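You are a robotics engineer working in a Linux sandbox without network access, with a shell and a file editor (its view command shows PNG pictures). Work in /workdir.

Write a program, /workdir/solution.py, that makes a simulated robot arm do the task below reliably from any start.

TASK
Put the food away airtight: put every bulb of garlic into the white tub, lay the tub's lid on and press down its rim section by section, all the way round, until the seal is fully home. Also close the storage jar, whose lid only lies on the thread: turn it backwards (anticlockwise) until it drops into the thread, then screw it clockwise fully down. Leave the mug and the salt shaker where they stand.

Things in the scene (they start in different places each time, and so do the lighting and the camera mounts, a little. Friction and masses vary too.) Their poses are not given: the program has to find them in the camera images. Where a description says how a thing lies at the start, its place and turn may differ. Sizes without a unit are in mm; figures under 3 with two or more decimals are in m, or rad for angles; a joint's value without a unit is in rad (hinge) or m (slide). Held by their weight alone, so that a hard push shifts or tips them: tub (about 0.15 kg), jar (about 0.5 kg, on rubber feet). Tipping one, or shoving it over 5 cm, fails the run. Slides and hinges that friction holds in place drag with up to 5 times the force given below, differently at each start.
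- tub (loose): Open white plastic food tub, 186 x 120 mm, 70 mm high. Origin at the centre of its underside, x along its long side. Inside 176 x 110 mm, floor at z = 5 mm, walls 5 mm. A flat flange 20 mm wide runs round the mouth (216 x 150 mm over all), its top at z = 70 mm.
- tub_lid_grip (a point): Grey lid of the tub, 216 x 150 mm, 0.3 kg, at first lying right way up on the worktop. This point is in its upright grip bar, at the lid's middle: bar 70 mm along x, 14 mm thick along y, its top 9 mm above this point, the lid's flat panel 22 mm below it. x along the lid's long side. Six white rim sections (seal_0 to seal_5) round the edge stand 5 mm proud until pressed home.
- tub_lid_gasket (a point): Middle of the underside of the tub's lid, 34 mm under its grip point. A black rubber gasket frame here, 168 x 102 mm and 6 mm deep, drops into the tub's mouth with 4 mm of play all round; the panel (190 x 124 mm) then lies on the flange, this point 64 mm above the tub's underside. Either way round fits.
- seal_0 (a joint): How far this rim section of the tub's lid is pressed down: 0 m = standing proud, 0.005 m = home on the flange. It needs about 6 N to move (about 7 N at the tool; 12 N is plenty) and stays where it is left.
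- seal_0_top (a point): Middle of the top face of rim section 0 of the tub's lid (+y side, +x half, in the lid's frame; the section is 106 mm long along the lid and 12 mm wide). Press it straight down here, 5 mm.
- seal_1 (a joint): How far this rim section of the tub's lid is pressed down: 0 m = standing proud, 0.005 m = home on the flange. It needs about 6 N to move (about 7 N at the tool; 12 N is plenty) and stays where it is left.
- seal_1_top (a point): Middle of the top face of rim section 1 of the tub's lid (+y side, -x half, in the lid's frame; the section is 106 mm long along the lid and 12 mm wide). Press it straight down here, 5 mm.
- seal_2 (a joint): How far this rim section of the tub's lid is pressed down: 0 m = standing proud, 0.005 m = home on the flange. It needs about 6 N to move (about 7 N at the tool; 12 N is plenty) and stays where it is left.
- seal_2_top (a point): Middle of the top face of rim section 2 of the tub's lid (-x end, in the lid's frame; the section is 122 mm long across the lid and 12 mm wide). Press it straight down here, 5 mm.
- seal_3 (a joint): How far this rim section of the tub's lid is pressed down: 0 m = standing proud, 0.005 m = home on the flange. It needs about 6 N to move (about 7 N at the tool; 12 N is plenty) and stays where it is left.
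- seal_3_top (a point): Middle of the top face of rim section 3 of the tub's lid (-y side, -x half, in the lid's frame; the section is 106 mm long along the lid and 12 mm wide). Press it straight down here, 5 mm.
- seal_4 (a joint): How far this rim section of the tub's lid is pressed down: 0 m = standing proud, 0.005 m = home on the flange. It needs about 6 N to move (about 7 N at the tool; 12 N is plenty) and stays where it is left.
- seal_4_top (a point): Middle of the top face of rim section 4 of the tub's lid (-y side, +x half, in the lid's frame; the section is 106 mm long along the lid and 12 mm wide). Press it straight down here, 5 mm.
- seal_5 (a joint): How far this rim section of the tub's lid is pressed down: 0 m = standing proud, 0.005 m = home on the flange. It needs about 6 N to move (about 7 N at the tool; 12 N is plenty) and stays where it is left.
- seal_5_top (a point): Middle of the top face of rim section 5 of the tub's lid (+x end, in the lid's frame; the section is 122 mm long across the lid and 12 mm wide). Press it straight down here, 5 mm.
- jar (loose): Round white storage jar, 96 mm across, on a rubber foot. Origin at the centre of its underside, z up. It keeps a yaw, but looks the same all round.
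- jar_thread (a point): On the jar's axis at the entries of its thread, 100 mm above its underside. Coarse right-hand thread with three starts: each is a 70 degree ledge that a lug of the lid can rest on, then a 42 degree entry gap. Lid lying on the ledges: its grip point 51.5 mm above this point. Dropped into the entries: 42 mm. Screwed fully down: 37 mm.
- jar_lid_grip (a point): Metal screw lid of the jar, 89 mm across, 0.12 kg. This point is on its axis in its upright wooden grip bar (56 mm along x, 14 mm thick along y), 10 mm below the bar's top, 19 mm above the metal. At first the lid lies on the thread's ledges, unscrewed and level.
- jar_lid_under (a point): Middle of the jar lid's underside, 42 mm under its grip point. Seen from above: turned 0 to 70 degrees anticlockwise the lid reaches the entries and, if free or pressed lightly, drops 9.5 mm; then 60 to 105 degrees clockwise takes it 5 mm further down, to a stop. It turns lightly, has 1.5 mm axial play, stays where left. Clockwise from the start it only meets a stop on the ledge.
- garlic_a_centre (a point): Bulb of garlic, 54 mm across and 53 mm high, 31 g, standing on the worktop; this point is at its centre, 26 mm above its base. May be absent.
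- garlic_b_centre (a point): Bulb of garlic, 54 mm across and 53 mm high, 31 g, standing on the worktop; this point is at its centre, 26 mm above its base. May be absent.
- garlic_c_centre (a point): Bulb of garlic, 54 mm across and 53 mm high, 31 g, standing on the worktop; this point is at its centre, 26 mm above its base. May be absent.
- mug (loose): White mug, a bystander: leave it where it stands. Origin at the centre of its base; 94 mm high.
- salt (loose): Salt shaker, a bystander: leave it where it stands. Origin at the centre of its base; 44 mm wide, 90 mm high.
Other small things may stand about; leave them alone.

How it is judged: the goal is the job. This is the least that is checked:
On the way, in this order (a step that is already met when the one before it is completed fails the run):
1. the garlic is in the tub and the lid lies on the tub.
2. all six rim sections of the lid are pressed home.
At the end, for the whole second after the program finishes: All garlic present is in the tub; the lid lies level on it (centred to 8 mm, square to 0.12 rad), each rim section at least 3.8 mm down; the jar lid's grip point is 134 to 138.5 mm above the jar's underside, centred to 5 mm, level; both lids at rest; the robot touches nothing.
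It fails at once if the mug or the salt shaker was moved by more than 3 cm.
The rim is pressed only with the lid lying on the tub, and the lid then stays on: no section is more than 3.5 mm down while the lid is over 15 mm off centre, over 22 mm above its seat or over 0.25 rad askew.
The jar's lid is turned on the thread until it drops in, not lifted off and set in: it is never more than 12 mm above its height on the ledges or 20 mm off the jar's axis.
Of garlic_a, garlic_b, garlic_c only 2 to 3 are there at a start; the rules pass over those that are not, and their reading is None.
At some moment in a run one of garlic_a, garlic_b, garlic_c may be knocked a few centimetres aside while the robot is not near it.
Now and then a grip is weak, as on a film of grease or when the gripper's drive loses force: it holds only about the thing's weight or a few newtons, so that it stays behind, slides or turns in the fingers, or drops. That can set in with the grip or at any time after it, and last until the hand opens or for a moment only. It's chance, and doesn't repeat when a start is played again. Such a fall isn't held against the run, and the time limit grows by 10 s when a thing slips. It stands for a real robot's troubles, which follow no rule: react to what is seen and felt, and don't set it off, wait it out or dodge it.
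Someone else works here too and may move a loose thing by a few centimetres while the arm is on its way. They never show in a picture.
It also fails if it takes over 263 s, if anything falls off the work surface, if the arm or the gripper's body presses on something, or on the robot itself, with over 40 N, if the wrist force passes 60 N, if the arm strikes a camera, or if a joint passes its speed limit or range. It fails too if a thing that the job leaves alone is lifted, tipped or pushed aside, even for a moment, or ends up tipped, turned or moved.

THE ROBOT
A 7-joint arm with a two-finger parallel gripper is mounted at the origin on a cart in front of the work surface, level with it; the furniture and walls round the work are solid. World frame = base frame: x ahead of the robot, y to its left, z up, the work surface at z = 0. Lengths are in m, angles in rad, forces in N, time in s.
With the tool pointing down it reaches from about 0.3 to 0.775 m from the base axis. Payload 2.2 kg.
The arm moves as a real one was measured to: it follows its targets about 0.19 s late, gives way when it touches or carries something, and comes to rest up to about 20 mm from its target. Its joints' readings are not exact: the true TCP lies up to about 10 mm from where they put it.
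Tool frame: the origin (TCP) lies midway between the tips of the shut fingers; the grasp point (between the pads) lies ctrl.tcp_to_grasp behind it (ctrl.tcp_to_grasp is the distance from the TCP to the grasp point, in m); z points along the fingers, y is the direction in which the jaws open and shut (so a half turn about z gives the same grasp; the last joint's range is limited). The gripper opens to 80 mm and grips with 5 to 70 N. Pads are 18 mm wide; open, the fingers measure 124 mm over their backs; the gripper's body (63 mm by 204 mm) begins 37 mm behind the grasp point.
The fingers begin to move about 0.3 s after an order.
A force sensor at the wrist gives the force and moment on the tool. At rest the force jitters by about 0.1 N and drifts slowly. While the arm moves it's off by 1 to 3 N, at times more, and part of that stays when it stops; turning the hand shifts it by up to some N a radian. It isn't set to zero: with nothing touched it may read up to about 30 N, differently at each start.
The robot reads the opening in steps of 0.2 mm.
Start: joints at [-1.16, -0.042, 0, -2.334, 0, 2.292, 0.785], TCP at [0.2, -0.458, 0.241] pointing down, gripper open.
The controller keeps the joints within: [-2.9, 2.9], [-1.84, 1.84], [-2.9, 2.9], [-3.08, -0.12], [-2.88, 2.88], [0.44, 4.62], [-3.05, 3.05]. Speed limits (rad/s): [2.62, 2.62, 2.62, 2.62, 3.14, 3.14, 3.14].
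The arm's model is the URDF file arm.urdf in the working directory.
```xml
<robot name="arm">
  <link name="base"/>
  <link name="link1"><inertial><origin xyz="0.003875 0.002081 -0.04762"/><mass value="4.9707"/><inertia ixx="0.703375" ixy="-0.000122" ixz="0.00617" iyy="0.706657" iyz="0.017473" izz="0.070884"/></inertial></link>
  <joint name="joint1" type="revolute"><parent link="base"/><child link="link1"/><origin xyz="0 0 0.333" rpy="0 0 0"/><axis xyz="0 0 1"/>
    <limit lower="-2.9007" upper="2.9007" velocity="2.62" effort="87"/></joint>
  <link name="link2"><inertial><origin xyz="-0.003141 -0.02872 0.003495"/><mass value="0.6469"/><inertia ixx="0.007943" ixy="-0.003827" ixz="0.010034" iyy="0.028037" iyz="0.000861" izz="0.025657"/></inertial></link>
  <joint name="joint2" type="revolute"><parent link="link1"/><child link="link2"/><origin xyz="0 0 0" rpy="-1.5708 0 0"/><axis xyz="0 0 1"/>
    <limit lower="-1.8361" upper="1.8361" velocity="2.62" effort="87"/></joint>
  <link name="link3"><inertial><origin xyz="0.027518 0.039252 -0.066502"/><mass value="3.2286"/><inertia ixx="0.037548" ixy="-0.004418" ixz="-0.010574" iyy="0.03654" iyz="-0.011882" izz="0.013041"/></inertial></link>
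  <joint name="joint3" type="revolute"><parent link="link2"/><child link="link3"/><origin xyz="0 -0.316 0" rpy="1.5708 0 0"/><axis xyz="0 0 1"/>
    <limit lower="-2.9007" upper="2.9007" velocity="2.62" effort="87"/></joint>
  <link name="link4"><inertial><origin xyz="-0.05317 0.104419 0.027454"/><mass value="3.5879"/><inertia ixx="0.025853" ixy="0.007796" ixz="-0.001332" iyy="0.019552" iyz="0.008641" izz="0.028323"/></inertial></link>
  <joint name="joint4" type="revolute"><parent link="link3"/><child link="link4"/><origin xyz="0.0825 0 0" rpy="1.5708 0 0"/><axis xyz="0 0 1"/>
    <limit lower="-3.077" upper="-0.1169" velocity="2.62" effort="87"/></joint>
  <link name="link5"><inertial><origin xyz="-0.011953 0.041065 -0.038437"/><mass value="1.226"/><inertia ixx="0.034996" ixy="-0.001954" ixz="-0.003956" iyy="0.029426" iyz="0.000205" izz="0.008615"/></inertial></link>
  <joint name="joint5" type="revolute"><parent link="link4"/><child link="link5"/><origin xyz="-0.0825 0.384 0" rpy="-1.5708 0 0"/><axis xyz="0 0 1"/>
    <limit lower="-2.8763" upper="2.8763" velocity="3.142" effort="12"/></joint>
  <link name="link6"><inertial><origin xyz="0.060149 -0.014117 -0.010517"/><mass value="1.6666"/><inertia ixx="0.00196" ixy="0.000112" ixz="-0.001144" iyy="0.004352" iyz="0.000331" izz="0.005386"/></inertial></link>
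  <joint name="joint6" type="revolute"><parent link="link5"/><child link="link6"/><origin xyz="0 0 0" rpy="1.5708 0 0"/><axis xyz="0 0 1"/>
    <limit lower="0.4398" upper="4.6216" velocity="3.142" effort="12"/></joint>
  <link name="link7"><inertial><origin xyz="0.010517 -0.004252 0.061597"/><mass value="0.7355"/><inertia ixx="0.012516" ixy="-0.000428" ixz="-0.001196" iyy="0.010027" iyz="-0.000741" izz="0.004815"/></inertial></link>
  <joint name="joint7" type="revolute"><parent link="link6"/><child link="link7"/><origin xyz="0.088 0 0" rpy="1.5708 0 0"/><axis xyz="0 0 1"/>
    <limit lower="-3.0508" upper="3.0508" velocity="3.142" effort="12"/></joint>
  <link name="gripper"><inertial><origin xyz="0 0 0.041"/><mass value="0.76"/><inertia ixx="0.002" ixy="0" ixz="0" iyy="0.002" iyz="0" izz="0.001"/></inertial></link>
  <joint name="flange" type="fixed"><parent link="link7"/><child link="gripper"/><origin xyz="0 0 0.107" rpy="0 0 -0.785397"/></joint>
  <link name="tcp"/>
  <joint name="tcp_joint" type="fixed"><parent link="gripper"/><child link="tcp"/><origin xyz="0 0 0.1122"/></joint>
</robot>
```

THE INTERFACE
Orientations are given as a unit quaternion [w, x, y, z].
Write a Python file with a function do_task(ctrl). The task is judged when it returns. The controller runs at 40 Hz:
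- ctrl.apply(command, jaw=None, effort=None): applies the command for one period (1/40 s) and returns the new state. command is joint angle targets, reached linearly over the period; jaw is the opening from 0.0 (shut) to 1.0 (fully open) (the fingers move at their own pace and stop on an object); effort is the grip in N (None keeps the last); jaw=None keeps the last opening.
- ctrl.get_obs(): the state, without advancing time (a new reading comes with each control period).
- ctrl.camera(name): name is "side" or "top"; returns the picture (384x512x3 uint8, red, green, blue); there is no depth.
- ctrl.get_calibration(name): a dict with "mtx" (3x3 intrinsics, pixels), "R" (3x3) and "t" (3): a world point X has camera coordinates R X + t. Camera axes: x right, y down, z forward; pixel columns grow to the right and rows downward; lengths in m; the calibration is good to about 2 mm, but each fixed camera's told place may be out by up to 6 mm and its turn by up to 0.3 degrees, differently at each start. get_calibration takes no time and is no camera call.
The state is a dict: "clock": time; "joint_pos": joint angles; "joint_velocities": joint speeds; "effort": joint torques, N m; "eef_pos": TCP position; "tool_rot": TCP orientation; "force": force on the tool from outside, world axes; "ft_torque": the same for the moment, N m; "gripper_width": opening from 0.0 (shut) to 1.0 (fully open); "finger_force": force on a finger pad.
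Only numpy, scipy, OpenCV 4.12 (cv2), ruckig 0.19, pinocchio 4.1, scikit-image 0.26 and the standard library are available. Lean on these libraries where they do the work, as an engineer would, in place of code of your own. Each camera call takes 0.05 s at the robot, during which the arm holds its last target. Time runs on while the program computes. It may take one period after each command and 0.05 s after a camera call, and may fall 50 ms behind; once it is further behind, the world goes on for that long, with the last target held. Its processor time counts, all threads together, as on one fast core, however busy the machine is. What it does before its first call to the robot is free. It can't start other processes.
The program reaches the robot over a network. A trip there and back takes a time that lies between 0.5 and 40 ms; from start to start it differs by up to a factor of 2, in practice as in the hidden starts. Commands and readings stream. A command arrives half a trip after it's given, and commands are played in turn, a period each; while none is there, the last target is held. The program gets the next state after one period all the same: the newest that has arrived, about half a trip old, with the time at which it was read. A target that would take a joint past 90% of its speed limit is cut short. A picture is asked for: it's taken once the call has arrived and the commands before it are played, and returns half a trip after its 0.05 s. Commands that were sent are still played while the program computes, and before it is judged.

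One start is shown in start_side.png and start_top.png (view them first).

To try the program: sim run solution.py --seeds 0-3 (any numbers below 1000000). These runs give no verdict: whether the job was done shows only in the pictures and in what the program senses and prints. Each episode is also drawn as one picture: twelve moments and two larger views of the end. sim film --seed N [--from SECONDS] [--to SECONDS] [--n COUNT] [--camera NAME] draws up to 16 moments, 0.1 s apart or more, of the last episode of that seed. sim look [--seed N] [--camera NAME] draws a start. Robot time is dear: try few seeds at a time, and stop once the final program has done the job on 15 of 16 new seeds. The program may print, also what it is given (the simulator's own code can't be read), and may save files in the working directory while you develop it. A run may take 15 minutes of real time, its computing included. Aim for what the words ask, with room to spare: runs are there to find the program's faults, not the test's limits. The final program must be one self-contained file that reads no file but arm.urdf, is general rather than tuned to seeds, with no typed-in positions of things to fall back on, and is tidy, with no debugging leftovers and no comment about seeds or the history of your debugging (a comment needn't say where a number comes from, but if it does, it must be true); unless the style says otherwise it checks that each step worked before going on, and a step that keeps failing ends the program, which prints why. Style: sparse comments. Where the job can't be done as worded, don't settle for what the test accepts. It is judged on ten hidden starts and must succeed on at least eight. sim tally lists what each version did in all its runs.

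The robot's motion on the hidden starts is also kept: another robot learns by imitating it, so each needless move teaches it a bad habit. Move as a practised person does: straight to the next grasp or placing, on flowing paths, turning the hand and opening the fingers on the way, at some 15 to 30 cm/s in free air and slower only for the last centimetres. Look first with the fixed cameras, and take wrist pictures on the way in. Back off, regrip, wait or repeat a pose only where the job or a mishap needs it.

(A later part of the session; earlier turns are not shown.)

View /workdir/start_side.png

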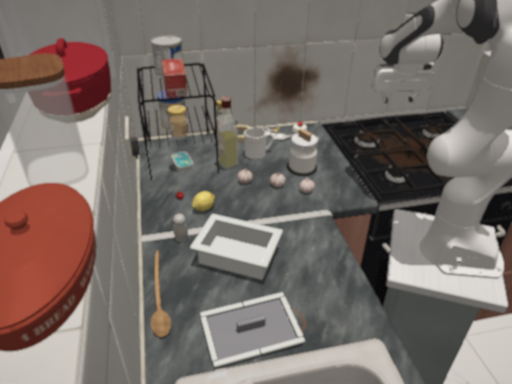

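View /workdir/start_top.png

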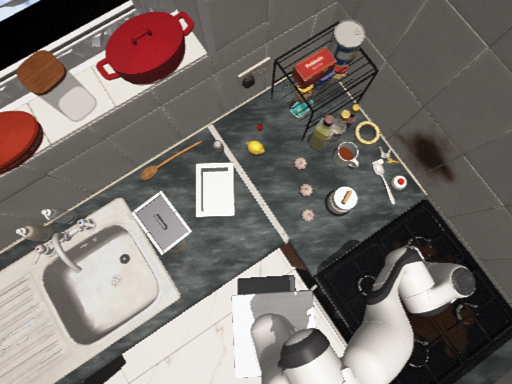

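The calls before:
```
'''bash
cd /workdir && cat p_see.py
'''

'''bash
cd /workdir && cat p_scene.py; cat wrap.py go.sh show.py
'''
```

```text
def orientation(pose):
    return pin.exp3(np.array([pose[4], pose[5], 0.0])) @ rot_z(pose[3])


def place(pose, points):
    return np.asarray(points, float) @ orientation(pose).T + pose[:3]


def ramp(x, low, high):
    return np.clip((x - low) / (high - low), 0, 1)


def corners(half_x, half_y, *heights):
    return np.array([[x, y, z] for z in heights for x in (-half_x, half_x) for y in (-half_y, half_y)])


@dataclass
class Edge:
    """Samples of an outline; normals point from its bright to its dark side."""
    points: np.ndarray
    normals: np.ndarray
    weight: float = 1.0
    facing: tuple = (-np.inf, np.inf)  # used where the tangent of the view angle along the normal is in this range
    channel: str = "grey"
    wall: np.ndarray = None  # for upright edges, the normals of the walls whose facing counts instead


def rectangle(half_x, half_y, z, sign=1, spacing=0.008):
    points, normals = [], []
    for axis, (out, along) in enumerate(((half_x, half_y), (half_y, half_x))):
        for side in (-1, 1):
            for s in np.linspace(-1, 1, int(2 * along / spacing) + 2)[1:-1] * along:
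                points.append([side * out, s, z] if axis == 0 else [s, side * out, z])
                normals.append(sign * side * np.eye(3)[axis])
    return np.array(points), np.array(normals)


def circle(radius, z, sign=1, stretch=1.0):
    angles = np.linspace(0, 2 * np.pi, 40, endpoint=False)
    normals = np.c_[np.cos(angles), np.sin(angles), 0 * angles]
    return radius * normals * [stretch, 1, 1] + [0, 0, z], sign * normals


AWAY, TOWARDS = (-np.inf, 0.05), (0.05, np.inf)
RIM_TOP = 0.0175
UPRIGHTS = corners(0.093, 0.060, *np.linspace(0.005, 0.04, 8))
TUB = [Edge(*rectangle(0.108, 0.075, 0.070), 1.0, AWAY), Edge(*rectangle(0.108, 0.075, 0.0685), 0.6, TOWARDS),
       Edge(*rectangle(0.088, 0.055, 0.070, -1), 0.8, (0.1, np.inf)),
       Edge(*rectangle(0.093, 0.060, 0.001), 0.5, (0.4, np.inf)),
       Edge(UPRIGHTS, np.sign(UPRIGHTS) * [1, 0, 0], 1.0, (0.6, np.inf), wall=np.sign(UPRIGHTS) * [0, 1, 0])]
LID = [Edge(*rectangle(0.108, 0.075, RIM_TOP), 1.0, AWAY), Edge(*rectangle(0.108, 0.075, RIM_TOP - 0.003), 0.5, TOWARDS),
       Edge(*rectangle(0.096, 0.063, RIM_TOP, -1), 1.0, AWAY), Edge(*rectangle(0.096, 0.063, RIM_TOP - 0.002, -1), 0.5, TOWARDS)]
JAR_METAL, JAR_DROP, JAR_SCREW = 0.1325, 0.0095, 0.005  # top of the jar's lid on the ledges, and how far it sinks


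def jar_lid(metal):
    return [Edge(*circle(0.0445, metal), 1.0, AWAY), Edge(*circle(0.0445, metal), 0.5, TOWARDS),
            Edge(*rectangle(0.028, 0.007, metal + 0.029, spacing=0.004), 1.0, AWAY, "wood"),
            Edge(*rectangle(0.028, 0.007, metal, spacing=0.004), 0.6, TOWARDS, "wood")]


JAR_FOOT = [Edge(*circle(0.048, 0.013), 2.0, (0.3, np.inf))]
CAP = [Edge(*circle(0.0327, 0.0, -1, stretch=1.035))]
CAP_IN_WRIST = pin.SE3(pin.exp3(np.array([0, 0, -0.2])) @ pin.exp3(np.array([-np.pi / 2, 0, 0])), np.array([0.088, 0.0735, 0.0]))


class Camera:
    def __init__(self, calibration, gamma):
        self.gamma = gamma  # edges are located in brightness raised to this power, so that blur does not shift them
        self.K, self.R, self.t = (np.array(calibration[key], float) for key in ("mtx", "R", "t"))
        self.balance = None

    @property
    def centre(self):
        return -self.R.T @ self.t

    def project(self, points):
        p = (points @ self.R.T + self.t) @ self.K.T
        return p[..., :2] / p[..., 2:]

    def sample(self, image, pixels):
        return cv2.remap(image, pixels.astype(np.float32), None, cv2.INTER_LINEAR)

    def rectify(self, image, grid, z):
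        """The image as seen on the level plane at height z; rows run along x, columns along y."""
        to_world = np.array([[0, grid.step, grid.low[0]], [grid.step, 0, grid.low[1]], [0, 0, z]])
        H = self.K @ (self.R @ to_world + np.outer(self.t, [0, 0, 1]))
        return cv2.warpPerspective(image, H, grid.shape[::-1], flags=cv2.INTER_LINEAR | cv2.WARP_INVERSE_MAP)

    def load(self, picture):
        rgb = picture.astype(np.float32)
        red, green, blue = cv2.split(cv2.GaussianBlur(rgb, (3, 3), 0.7) + 12)
        redness, yellowness = cv2.log(red / green), cv2.log(green / blue)
        self.grey = cv2.transform(rgb, np.full((1, 3), 1 / 3))
        if self.balance is None:
            worktop = [self.rectify(c, WORKSPACE, 0.0) for c in (self.grey, redness, yellowness)]
            self.balance = [np.median(c[WORKSPACE.in_reach]) for c in worktop]
        self.redness, self.yellowness = redness - self.balance[1], yellowness - self.balance[2]
        self.wood = 250 * np.clip(self.redness + self.yellowness, 0, 0.6) + 40
        self.hidden = np.zeros(self.grey.shape, np.float32)

    def silhouette(self, points, mask):
        cv2.fillConvexPoly(mask, cv2.convexHull(np.round(self.project(points)).astype(np.int32)), 1.0)
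        return mask

    def hide_arm(self, capsules):
        for a, b, radius in capsules:
            balls = np.linspace(a, b, 8)
            sizes = self.K[0, 0] * radius / (balls @ self.R[2] + self.t[2])
            for pixel, size in zip(self.project(balls), sizes):
                cv2.circle(self.hidden, (int(pixel[0] + 0.5), int(pixel[1] + 0.5)), int(size + 1), 1.0, -1)


class Grid:
    def __init__(self, low, high, step):
        self.low, self.step = np.array(low, float), step
        self.shape = tuple(int(n) + 1 for n in np.round((np.array(high) - self.low) / step))
        self.xy = self.low + step * np.moveaxis(np.indices(self.shape), 0, -1)
        reach = np.hypot(self.xy[..., 0], self.xy[..., 1])
        self.in_reach = (reach > 0.3) & (reach < 0.78)

    def lookup(self, values, xy):
        return ndimage.map_coordinates(values, np.moveaxis((xy - self.low) / self.step, -1, 0), order=1, mode="nearest")


WORKSPACE, COARSE_WORKSPACE = (Grid((0.15, -0.62), (0.90, 0.62), step) for step in (0.004, 0.006))


def arm_capsules(q, offset):
    pin.framesForwardKinematics(MODEL, DATA, q)
    shoulder, upper, elbow, forearm, wrist = (DATA.oMi[j] for j in (2, 3, 4, 5, 6))
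    tool = DATA.oMf[TCP]
    parts = [(shoulder, (0, 0, 0), upper, (0, 0, 0), 0.10), (upper, (0, 0, 0), elbow, (0, 0, 0), 0.10),
             (elbow, (0, 0, 0), forearm, (0, 0, -0.22), 0.085), (forearm, (0, 0.03, -0.22), forearm, (0, 0.08, 0), 0.06),
             (forearm, (0, 0.06, 0), wrist, (0.02, 0, 0), 0.06), (wrist, (0.088, 0.035, 0), tool, (0, 0, -0.13), 0.052),
             (tool, (0, -0.075, -0.078), tool, (0, 0.075, -0.078), 0.038), (tool, (0, -0.04, -0.02), tool, (0, 0.04, -0.02), 0.022)]
    return [(A.act(np.array(a, float)) + offset, B.act(np.array(b, float)) + offset, r) for A, a, B, b, r in parts]


@dataclass
class Fit:
    pose: np.ndarray
    support: float  # share of the outline in view that lies on a picture edge
    seen: float  # share of the outline that is in view

    @property
    def score(self):
        return self.seen * (self.support - 0.3)


def measure_edges(camera, model, pose, reach, masked):
    """For each sample in view: the point, its picture normal, the edge found within reach, its clarity and weight."""
    rows, total = [], 0.0
    steps = np.arange(-reach - 1, reach + 1.01, 0.5)
    R = orientation(pose)
    for edge in model:
        points, normals = edge.points @ R.T + pose[:3], edge.normals @ R.T
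        view = camera.centre - points
        facing = np.sum(view * (normals if edge.wall is None else edge.wall @ R.T), 1) / (view @ R[:, 2])
        used = (facing >= edge.facing[0]) & (facing < edge.facing[1])
        total += edge.weight * used.sum()
        if masked:
            used &= camera.sample(camera.hidden, camera.project(points)[None])[0] < 0.1
        if not used.any():
            continue
        points, normals = points[used], normals[used]
        pixels = camera.project(points)
        tangents = np.cross(normals, R[:, 2]) if edge.wall is None else R[:, 2]
        along = camera.project(points + 1e-3 * tangents) - pixels
        along /= np.linalg.norm(along, axis=1, keepdims=True)
        across = along[:, ::-1] * [1, -1]
        across *= np.sign(np.sum(across * (camera.project(points + 1e-3 * normals) - pixels), 1))[:, None]
        line = pixels[:, None] + steps[:, None] * across[:, None]
        profile = sum(camera.sample(getattr(camera, edge.channel), line + s * along[:, None]) for s in (-0.7, 0, 0.7)) / 3
        light = (profile / 255) ** (camera.gamma if edge.channel == "grey" else 1)
        fall = light[:, :-3] - light[:, 3:]
        i = np.arange(len(points))
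        k = np.argmax(fall[:, 1:-1], 1) + 1
        before, peak, after = fall[i, k - 1], fall[i, k], fall[i, k + 1]
        shift = steps[k] + 0.75 + 0.25 * (after - before) / np.maximum(2 * peak - before - after, 1e-6)
        clarity = ramp((profile[i, k] - profile[i, k + 3]) / (profile[i, k] + 20), 0.03, 0.12) * (peak >= np.maximum(before, after))
        rows.append(np.c_[points, across, np.sum(across * pixels, 1) + shift, clarity, np.full(len(i), edge.weight)])
    return np.vstack(rows) if rows else np.zeros((0, 8)), total


PLANAR = (0.05, 0.05, 0, 0.5, 0, 0)


def fit(cameras, model, guess, spread=PLANAR, reaches=(3, 1.5), masked=True):
    """Robust edge fit of a pose; spread is how far each coordinate is expected to lie from the guess."""
    pose, spread = np.array(guess, float), np.array(spread, float)
    free = spread > 0
    for reach in reaches:
        errors, slopes, clarity, weights, total = [], [], [], [], 0.0
        for camera in cameras:
            rows, count = measure_edges(camera, model, pose, reach, masked)
            points, across = rows[:, :3], rows[:, 3:5]
            pixels = camera.project(points)
            per_metre = np.stack([np.sum(across * (camera.project(points + d) - pixels), 1) for d in 1e-4 * np.eye(3)], 1) / 1e-4
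            slopes.append(np.c_[per_metre, np.cross(points - pose[:3], per_metre)[:, [2, 0, 1]]][:, free])
            errors.append(rows[:, 5] - np.sum(across * pixels, 1))
            clarity.append(rows[:, 6])
            weights.append(rows[:, 7])
            total += count
        errors, slopes, clarity, weights = map(np.concatenate, (errors, slopes, clarity, weights))
        left = errors
        for scale in reach * np.array([0.7, 0.45, 0.3, 0.3]):
            w = clarity * weights / (1 + (left / scale) ** 2) ** 2
            change = np.linalg.solve(slopes.T * w @ slopes + np.diag(spread[free] ** -2.0),
                                     slopes.T * w @ errors + (guess - pose)[free] / spread[free] ** 2)
            left = errors - slopes @ change
        pose[free] += change
    support = np.sum(weights * clarity * (np.abs(left) < 0.8)) / max(weights.sum(), 1e-6)
    return Fit(pose, support, weights.sum() / total)


def search(cameras, edges, grid, yaws, z=0.0, count=3):
    """The poses on the grid at which the outline best matches the pictures' gradients."""
    field = 0
    for camera in cameras:
        view = cv2.GaussianBlur(cv2.log(camera.rectify(camera.grey, grid, z + edges[0].points[0, 2]) + 20), (5, 5), 0.8)
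        gradient = np.dstack([cv2.Sobel(view, cv2.CV_32F, 0, 1), cv2.Sobel(view, cv2.CV_32F, 1, 0)])
        shown = 1 - camera.rectify(camera.hidden, grid, z + edges[0].points[0, 2])
        field = field - gradient * (shown / np.sqrt(np.sum(gradient ** 2, 2) + 0.5))[..., None]
    points, normals = np.vstack([e.points for e in edges]), np.vstack([e.normals for e in edges])
    half = int(np.linalg.norm(points[:, :2], axis=1).max() / grid.step) + 1
    field = np.pad(field, ((half, half), (half, half), (0, 0)))
    scores = np.zeros((len(yaws), *grid.shape), np.float32)
    for score, yaw in zip(scores, yaws):
        cells = np.round((points @ rot_z(yaw).T)[:, :2] / grid.step).astype(int) + half
        template = np.zeros((2 * half + 1, 2 * half + 1, 2), np.float32)
        template[cells[:, 0], cells[:, 1]] = (normals @ rot_z(yaw).T)[:, :2]
        score[:] = cv2.matchTemplate(field, template, cv2.TM_CCORR)
    peaks = peak_local_max(scores.max(0) * grid.in_reach, min_distance=4, num_peaks=count, exclude_border=False)
    return [np.array([*grid.xy[i, j], z, yaws[scores[:, i, j].argmax()], 0, 0]) for i, j in peaks]


def align(camera, points, pixels):
    """Corrects the camera's told pose so that the points fall on the pixels."""
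    R, centre = camera.R, camera.centre

    def misfit(x):
        camera.R = R @ pin.exp3(x[:3])
        camera.t = -camera.R @ (centre + x[3:])
        return np.r_[(camera.project(points) - pixels).ravel() / 0.4, x / 0.004]

    misfit(least_squares(misfit, np.zeros(6), method="lm").x)


def best_fit(cameras, model, guesses, **options):
    return max((fit(cameras, model, guess, **options) for guess in guesses), key=lambda f: f.score)


def wrist_cap(q):
    pin.forwardKinematics(MODEL, DATA, q)
    cap = DATA.oMi[6] * CAP_IN_WRIST
    return np.r_[cap.translation, q[0], pin.log3(pin.Quaternion.FromTwoVectors(np.eye(3)[2], cap.rotation[:, 2].copy()).matrix())[:2]]
```

```text


FLANGE_TOP, LID_SEAT = 0.070, 0.064
GARLIC_Z, GARLIC_RADIUS = 0.021, 0.027
GARLIC = [Edge(*circle(0.0235, GARLIC_Z))]
TUB_OUTLINE, LID_OUTLINE = [TUB[0], TUB[2]], [LID[0], LID[2]]
ANY_YAW = np.linspace(0, np.pi, 24, endpoint=False)


def distance(a, b):
    return np.linalg.norm(np.asarray(a)[:2] - np.asarray(b)[:2])


def disc(radius):
    n = int(radius) + 1
    return np.clip(radius + 0.5 - np.hypot(*np.mgrid[-n:n + 1, -n:n + 1]), 0, 1).astype(np.float32)


def pink_patches(camera, hidden, redness, least=0.45):
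    """Centres of the round pink patches of a garlic bulb's size."""
    pink = ramp(camera.redness, redness - 0.018, redness + 0.018) * (1 - ramp(camera.redness, 0.24, 0.30))
    pink *= (1 - ramp(camera.yellowness, 0.10, 0.16)) * ramp(camera.grey / camera.balance[0], 0.7, 1.0) * (1 - hidden)
    pink = camera.rectify(pink.astype(np.float32), WORKSPACE, GARLIC_Z)
    core, wide = (disc(r / WORKSPACE.step) for r in (0.023, 0.046))
    inside, around = (cv2.filter2D(pink, -1, k) for k in (core, wide))
    score = inside / core.sum() - (around - inside) / (wide.sum() - core.sum())
    found = []
    for cell in peak_local_max(score * WORKSPACE.in_reach, min_distance=8, threshold_abs=least, exclude_border=False):
        xy = WORKSPACE.xy[tuple(cell)]
        window = tuple(slice(max(i - 12, 0), i + 13) for i in cell)
        for _ in range(3):
            mass = pink[window] * (np.linalg.norm(WORKSPACE.xy[window] - xy, axis=2) < 0.032)
            xy = np.tensordot(mass, WORKSPACE.xy[window], 2) / mass.sum()
        found.append(xy)
    return found


class Scene:
    """What the cameras have shown so far, in the top camera's frame."""

    def __init__(self, arm):
        self.arm = arm
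        self.top = Camera(arm.ctrl.get_calibration("top"), 1.5)
        self.side = Camera(arm.ctrl.get_calibration("side"), 2.2)
        self.joints, self.fresh, self.clutter = {}, [], []
        self.shoot(self.top, self.side)
        self.tub = self.locate("tub", TUB, TUB_OUTLINE)
        self.lid = self.locate("tub's lid", LID, LID_OUTLINE)
        points, pixels = [], []
        for model, pose, z in ((TUB, self.tub, FLANGE_TOP), (LID, self.lid, RIM_TOP)):
            from_side = fit([self.side], model, pose, reaches=(6, 4, 2, 1.5)).pose
            points.append(place(pose, corners(0.108, 0.075, z)))
            pixels.append(self.side.project(place(from_side, corners(0.108, 0.075, z))))
        align(self.side, np.vstack(points), np.vstack(pixels))
        self.locate_jar()
        self.garlic = self.loose_garlic()
        self.clutter = [(top, self.clutter_distance(z)) for z, top in ((0.03, 0.06), (0.08, 0.095))]

    def shoot(self, *cameras):
        self.fresh = cameras
        for camera in cameras:
            picture, self.joints[camera] = self.arm.picture("top" if camera is self.top else "side")
            camera.load(picture)
            camera.hide_arm(arm_capsules(self.joints[camera], self.arm.offset))

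    def locate(self, name, model, outline):
        found = best_fit([self.top], model, search([self.top], outline, COARSE_WORKSPACE, ANY_YAW), reaches=(4, 3, 1.5))
        if found.support < 0.6:
            raise Failure(f"cannot find the {name}")
        return found.pose

    def locate_jar(self):
        """Finds the jar from above, and from the side whether its lid is on the ledges or already in the entries."""
        model, guesses = jar_lid(JAR_METAL - JAR_DROP / 2), []
        for pose in search([self.top], model[:1], WORKSPACE, [0.0], count=8):
            patch = Grid(pose[:2] - 0.036, pose[:2] + 0.036, 0.002)
            moments = cv2.moments(ramp(self.top.rectify(self.top.wood, patch, 0.15), 70, 100))
            if 100 < moments["m00"] < 600:
                pose[3] = 0.5 * np.arctan2(2 * moments["mu11"], moments["mu02"] - moments["mu20"])
                guesses.append(pose)
        found = best_fit([self.top], model, guesses, reaches=(3, 2, 1.5)) if guesses else None
        if found is None or found.support < 0.55:
            raise Failure("cannot find the jar")
        fits = {metal: fit([self.side], jar_lid(metal) + JAR_FOOT, found.pose, reaches=(4, 3, 1.5))
                for metal in (JAR_METAL, JAR_METAL - JAR_DROP)}
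        self.jar_metal = max(fits, key=lambda metal: fits[metal].support)
        self.jar_from_side = fits[self.jar_metal]
        self.jar = fit([self.top], jar_lid(self.jar_metal), found.pose).pose

    def locate_fallen_lid(self):
        """The lid may lie on the worktop, on the tub, or lean from one to the other."""
        guesses = []
        for z in (0.0, 0.035, LID_SEAT):
            for pose in search(self.fresh, LID_OUTLINE, COARSE_WORKSPACE, ANY_YAW, z, count=2):
                guesses.append(pose)
                for axis in rot_z(pose[3]).T[:2] if z else ():
                    guesses += [pose + np.r_[0, 0, 0, 0, lean * axis[:2]] for lean in (-0.35, 0.35)]
        found = best_fit(self.fresh, LID, guesses, spread=(0.05, 0.05, 0.05, 0.5, 0.5, 0.5), reaches=(7, 5, 3, 2, 1.5))
        print("  fallen", found)
        if found.support < 0.5:
            raise Failure("cannot find the tub's lid right way up")
        self.lid = found.pose

    def tub_silhouette(self, camera):
        body = np.vstack([corners(0.108, 0.075, FLANGE_TOP), corners(0.093, 0.060, 0.0)])
        return camera.silhouette(place(self.tub, body), np.zeros_like(camera.hidden))

    def in_tub_frame(self, points):
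        return (points - self.tub[:3]) @ orientation(self.tub)

    def loose_garlic(self):
        """The bulbs outside the tub that show from above."""
        patches = pink_patches(self.top, np.maximum(self.top.hidden, self.tub_silhouette(self.top)), 0.09)
        if self.clutter:
            patches = [xy for xy in patches if WORKSPACE.lookup(self.clutter[1][1], xy[None])[0] > 0.005]
        fits = [fit([self.top], GARLIC, np.r_[xy, 0, 0, 0, 0], (0.005, 0.005, 0, 0, 0, 0), (2, 1.5)) for xy in patches]
        return [f.pose[:2] for f in fits if f.support > 0.55 and f.seen > 0.6]

    def stowed_garlic(self):
        """Where along the tub the bulbs in it lie."""
        hidden = np.maximum(self.top.hidden, 1 - self.tub_silhouette(self.top))
        return [self.in_tub_frame(np.r_[xy, 0])[0] for xy in pink_patches(self.top, hidden, 0.085, least=0.25)]

    def clutter_distance(self, z):
        """Distance to the places at this height where both cameras see something other than the job's things."""
        taken = True
        for camera in (self.top, self.side):
            known = camera.silhouette(place(self.lid, corners(0.108, 0.075, 0.0, 0.02)), camera.hidden.copy())
            if camera is self.top:
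                known = np.maximum(known, self.tub_silhouette(camera))
            for xy in self.garlic:
                camera.silhouette(corners(0.026, 0.026, 0.005, 0.05) + [*xy, 0], known)
            something = (camera.grey > 1.4 * camera.balance[0]) | (camera.redness > 0.035) | (camera.yellowness > 0.1)
            something = something * (1 - cv2.dilate(known, np.ones((3, 3))))
            taken = taken & (camera.rectify(something, WORKSPACE, z) > 0.5)
        return WORKSPACE.step * ndimage.distance_transform_edt(~ndimage.binary_opening(taken))

    def clearance(self, points, tub=True):
        """Distance from each point to the nearest thing that must not be touched."""
        xy, z = points[..., :2], points[..., 2]
        gaps = [np.maximum(WORKSPACE.lookup(gap, xy) - 0.004, z - top) for top, gap in self.clutter]
        gaps.append(np.maximum(np.linalg.norm(xy - self.jar[:2], axis=-1) - 0.052, z - 0.15))
        if tub:
            gaps.append(np.max(np.abs(self.in_tub_frame(points)) - [0.108, 0.075, FLANGE_TOP], -1))
        return np.min(gaps, 0)

    def update_hand(self):
        """Measures how far the wrist cap lies from where the joint readings put it."""
        expected = wrist_cap(self.joints[self.top])
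        guess = expected + np.r_[self.arm.offset, 0, 0, 0]
        for reaches in ((3, 2, 1.5), (7, 5, 3, 2, 1.5)):
            found = fit([self.top], CAP, guess, (0.01, 0.01, 0, 0, 0, 0), reaches, masked=False)
            if found.support > 0.6:
                self.arm.offset = found.pose[:3] - expected[:3]
                break
        print("  hand", round(self.arm.clock, 2), (1e3 * self.arm.offset).round(1), round(found.support, 2))

    def track(self, model, outline, pose, least=0.002):
        """The thing's pose in the latest pictures; the old one unless they show that it has moved."""
        found = fit(self.fresh, model, pose)
        print("  track", round(self.arm.clock, 2), "tub" if model is TUB else "lid", (1e3 * (found.pose - pose))[:4].round(1), round(found.support, 2), round(found.seen, 2))
        if found.seen < 0.35 and self.side not in self.fresh:
            return pose
        if found.support < 0.9:
            nearby = Grid(pose[:2] - 0.16, pose[:2] + 0.16, 0.005)
            yaws = pose[3] + np.linspace(-0.3, 0.3, 5)
            guesses = search(self.fresh, outline, nearby, yaws, pose[2], count=1) if found.seen >= 0.35 else []
            if found.seen < 0.35 or found.support < 0.5:
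                guesses += [pose + np.r_[0.028 * rot_z(a)[:2, 0], 0, 0, 0, 0] for a in np.arange(8) * np.pi / 4]
            other = best_fit(self.fresh, model, guesses, reaches=(5, 3, 1.5))
            if other.support > 0.5 and other.score > 1.2 * found.score + 0.02 and 0.008 < distance(other.pose, pose) < 0.08:
                print("  moved", (1e3 * (other.pose - pose))[:4].round(1), round(other.support, 2), round(other.seen, 2))
                return other.pose
        shift = distance(found.pose, pose) + 0.05 * abs(found.pose[3] - pose[3])
        return found.pose if found.support > 0.6 and shift > (least if found.seen > 0.35 else 0.005) else pose

    def update_tub(self):
        self.tub = self.track(TUB, TUB_OUTLINE, self.tub)

    def update_lid(self, least=0.002):
        self.lid = self.track(LID, LID_OUTLINE, self.lid, least)

    def jar_is_in_place(self):
        before = self.jar_from_side
        now = fit([self.side], jar_lid(self.jar_metal) + JAR_FOOT, before.pose, reaches=(4, 3, 1.5))
        print("  jar", (1e3 * (now.pose - before.pose))[:4].round(1), round(before.support, 2), round(now.support, 2), round(now.seen, 2))
        return distance(now.pose, before.pose) < 0.009 and now.support > 0.55 * before.support

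    def update_garlic(self, index):
        """Follows a loose bulb: from above where the arm allows it, else from the side."""
        old = self.garlic[index]

        def nearest(seen, radius):
            others = self.garlic[:index] + self.garlic[index + 1:]
            seen = [xy for xy in seen if distance(xy, old) < radius and all(distance(xy, other) > 0.025 for other in others)]
            return min(seen, key=lambda xy: distance(xy, old), default=None)

        hidden = {camera: np.maximum(camera.hidden, self.tub_silhouette(camera)) for camera in self.fresh}

        def shows(camera, xy):
            return camera in hidden and camera.sample(hidden[camera], camera.project(GARLIC[0].points + [*xy, 0])[None]).mean() < 0.05

        if shows(self.top, old):
            new = nearest(self.loose_garlic(), 0.1)
            if new is not None:
                self.garlic[index] = new
                print("  garlic top", round(self.arm.clock, 2), (1e3 * (new - old)).round(1))
                return
        if shows(self.side, old):
            new = nearest([xy for xy in pink_patches(self.side, hidden[self.side], 0.06) if shows(self.side, xy)], 0.08)
            print("  garlic side", round(self.arm.clock, 2), new is not None and (1e3 * (new - old)).round(1))
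            if new is not None and distance(new, old) > 0.015:
                self.garlic[index] = new


_inner = do_task
def do_task(ctrl):
    import pickle, traceback, time
    class Rec:
        def __init__(s): s.log=[]; s.pics=[]; s.tcp_to_grasp=ctrl.tcp_to_grasp; s.arm=None; s.t=time.process_time()
        def get_obs(s): return ctrl.get_obs()
        def get_calibration(s,n): return ctrl.get_calibration(n)
        def camera(s,n):
            o=ctrl.get_obs(); im=ctrl.camera(n); s.pics.append((n,o,ctrl.get_obs(),im,s.arm.offset.copy())); return im
        def apply(s,c,jaw=None,effort=None):
            dt=time.process_time()-s.t
            o=ctrl.apply(c,jaw=jaw,effort=effort); a=s.arm; s.t=time.process_time()
            s.log.append(dict(o,cmd=c,jaw=jaw,ref=np.r_[a.plane.pos[:2],a.height.pos,a.plane.pos[2:]],off=a.eased_offset.copy(),push=a.push,zero=a.zero.copy(),cpu=dt,integ=a.integral.copy())); return o
    r=Rec(); init=Arm.__init__
    def hook(s,c): r.arm=s; init(s,c)
    Arm.__init__=hook
    try: _inner(r)
    except Exception: print(traceback.format_exc())
    cal={n:ctrl.get_calibration(n) for n in('top','side')}; k='%08d'%(abs(cal['top']['t'][0])*1e8)
    pickle.dump(dict(log=r.log,pics=r.pics,cal=cal),open(f'logs/t{k}.pkl','wb')); print('LOGKEY',k)
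#!/bin/bash
cd /workdir; cat p_head.py p_arm.py p_see.py p_scene.py p_task.py > solution.py; cat solution.py wrap.py > dev_run.py
sim run dev_run.py --seeds $1 > run.log 2>&1; cat run.log
python - <<'P'
import re,os
t=open('/workdir/run.log').read()
for s,k in re.findall(r'seed (\d+): .*?LOGKEY (\d+)',t,re.S): os.rename(f'/workdir/logs/t{k}.pkl',f'/workdir/logs/r{s}.pkl')
P
import pickle,sys,numpy as np,pinocchio as pin
np.set_printoptions(precision=1,suppress=True,linewidth=220,floatmode='fixed')
d=pickle.load(open(f'logs/r{sys.argv[1]}.pkl','rb')); a,b=map(float,sys.argv[2:4]); st=int(sys.argv[4]) if len(sys.argv)>4 else 3
L=d['log']; T=np.array([l['clock'] for l in L]); REF=np.array([l['ref'] for l in L])
for i,l in enumerate(L):
    if a<=l['clock']<=b and i%st==0:
        R=pin.Quaternion(*l['tool_rot']).matrix(); p=l['eef_pos']+l['off']; r=np.array([np.interp(l['clock']-.105,T,REF[:,k]) for k in range(4)])
        print('%.2f'%l['clock'],p*1e3,'e',(p-r[:3])*1e3,'yaw %.3f %.3f'%(np.arctan2(R[1,0],R[0,0]),l['ref'][3]),'tilt',R[:2,2]*1e3,'F',l['force']-l['zero'][:3],'M',(l['ft_torque']-l['zero'][3:])*100,'w%.1f ff%.0f'%(l['gripper_width']*80,l['finger_force']),'push',l['push'] and round(l['push'],1))
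```

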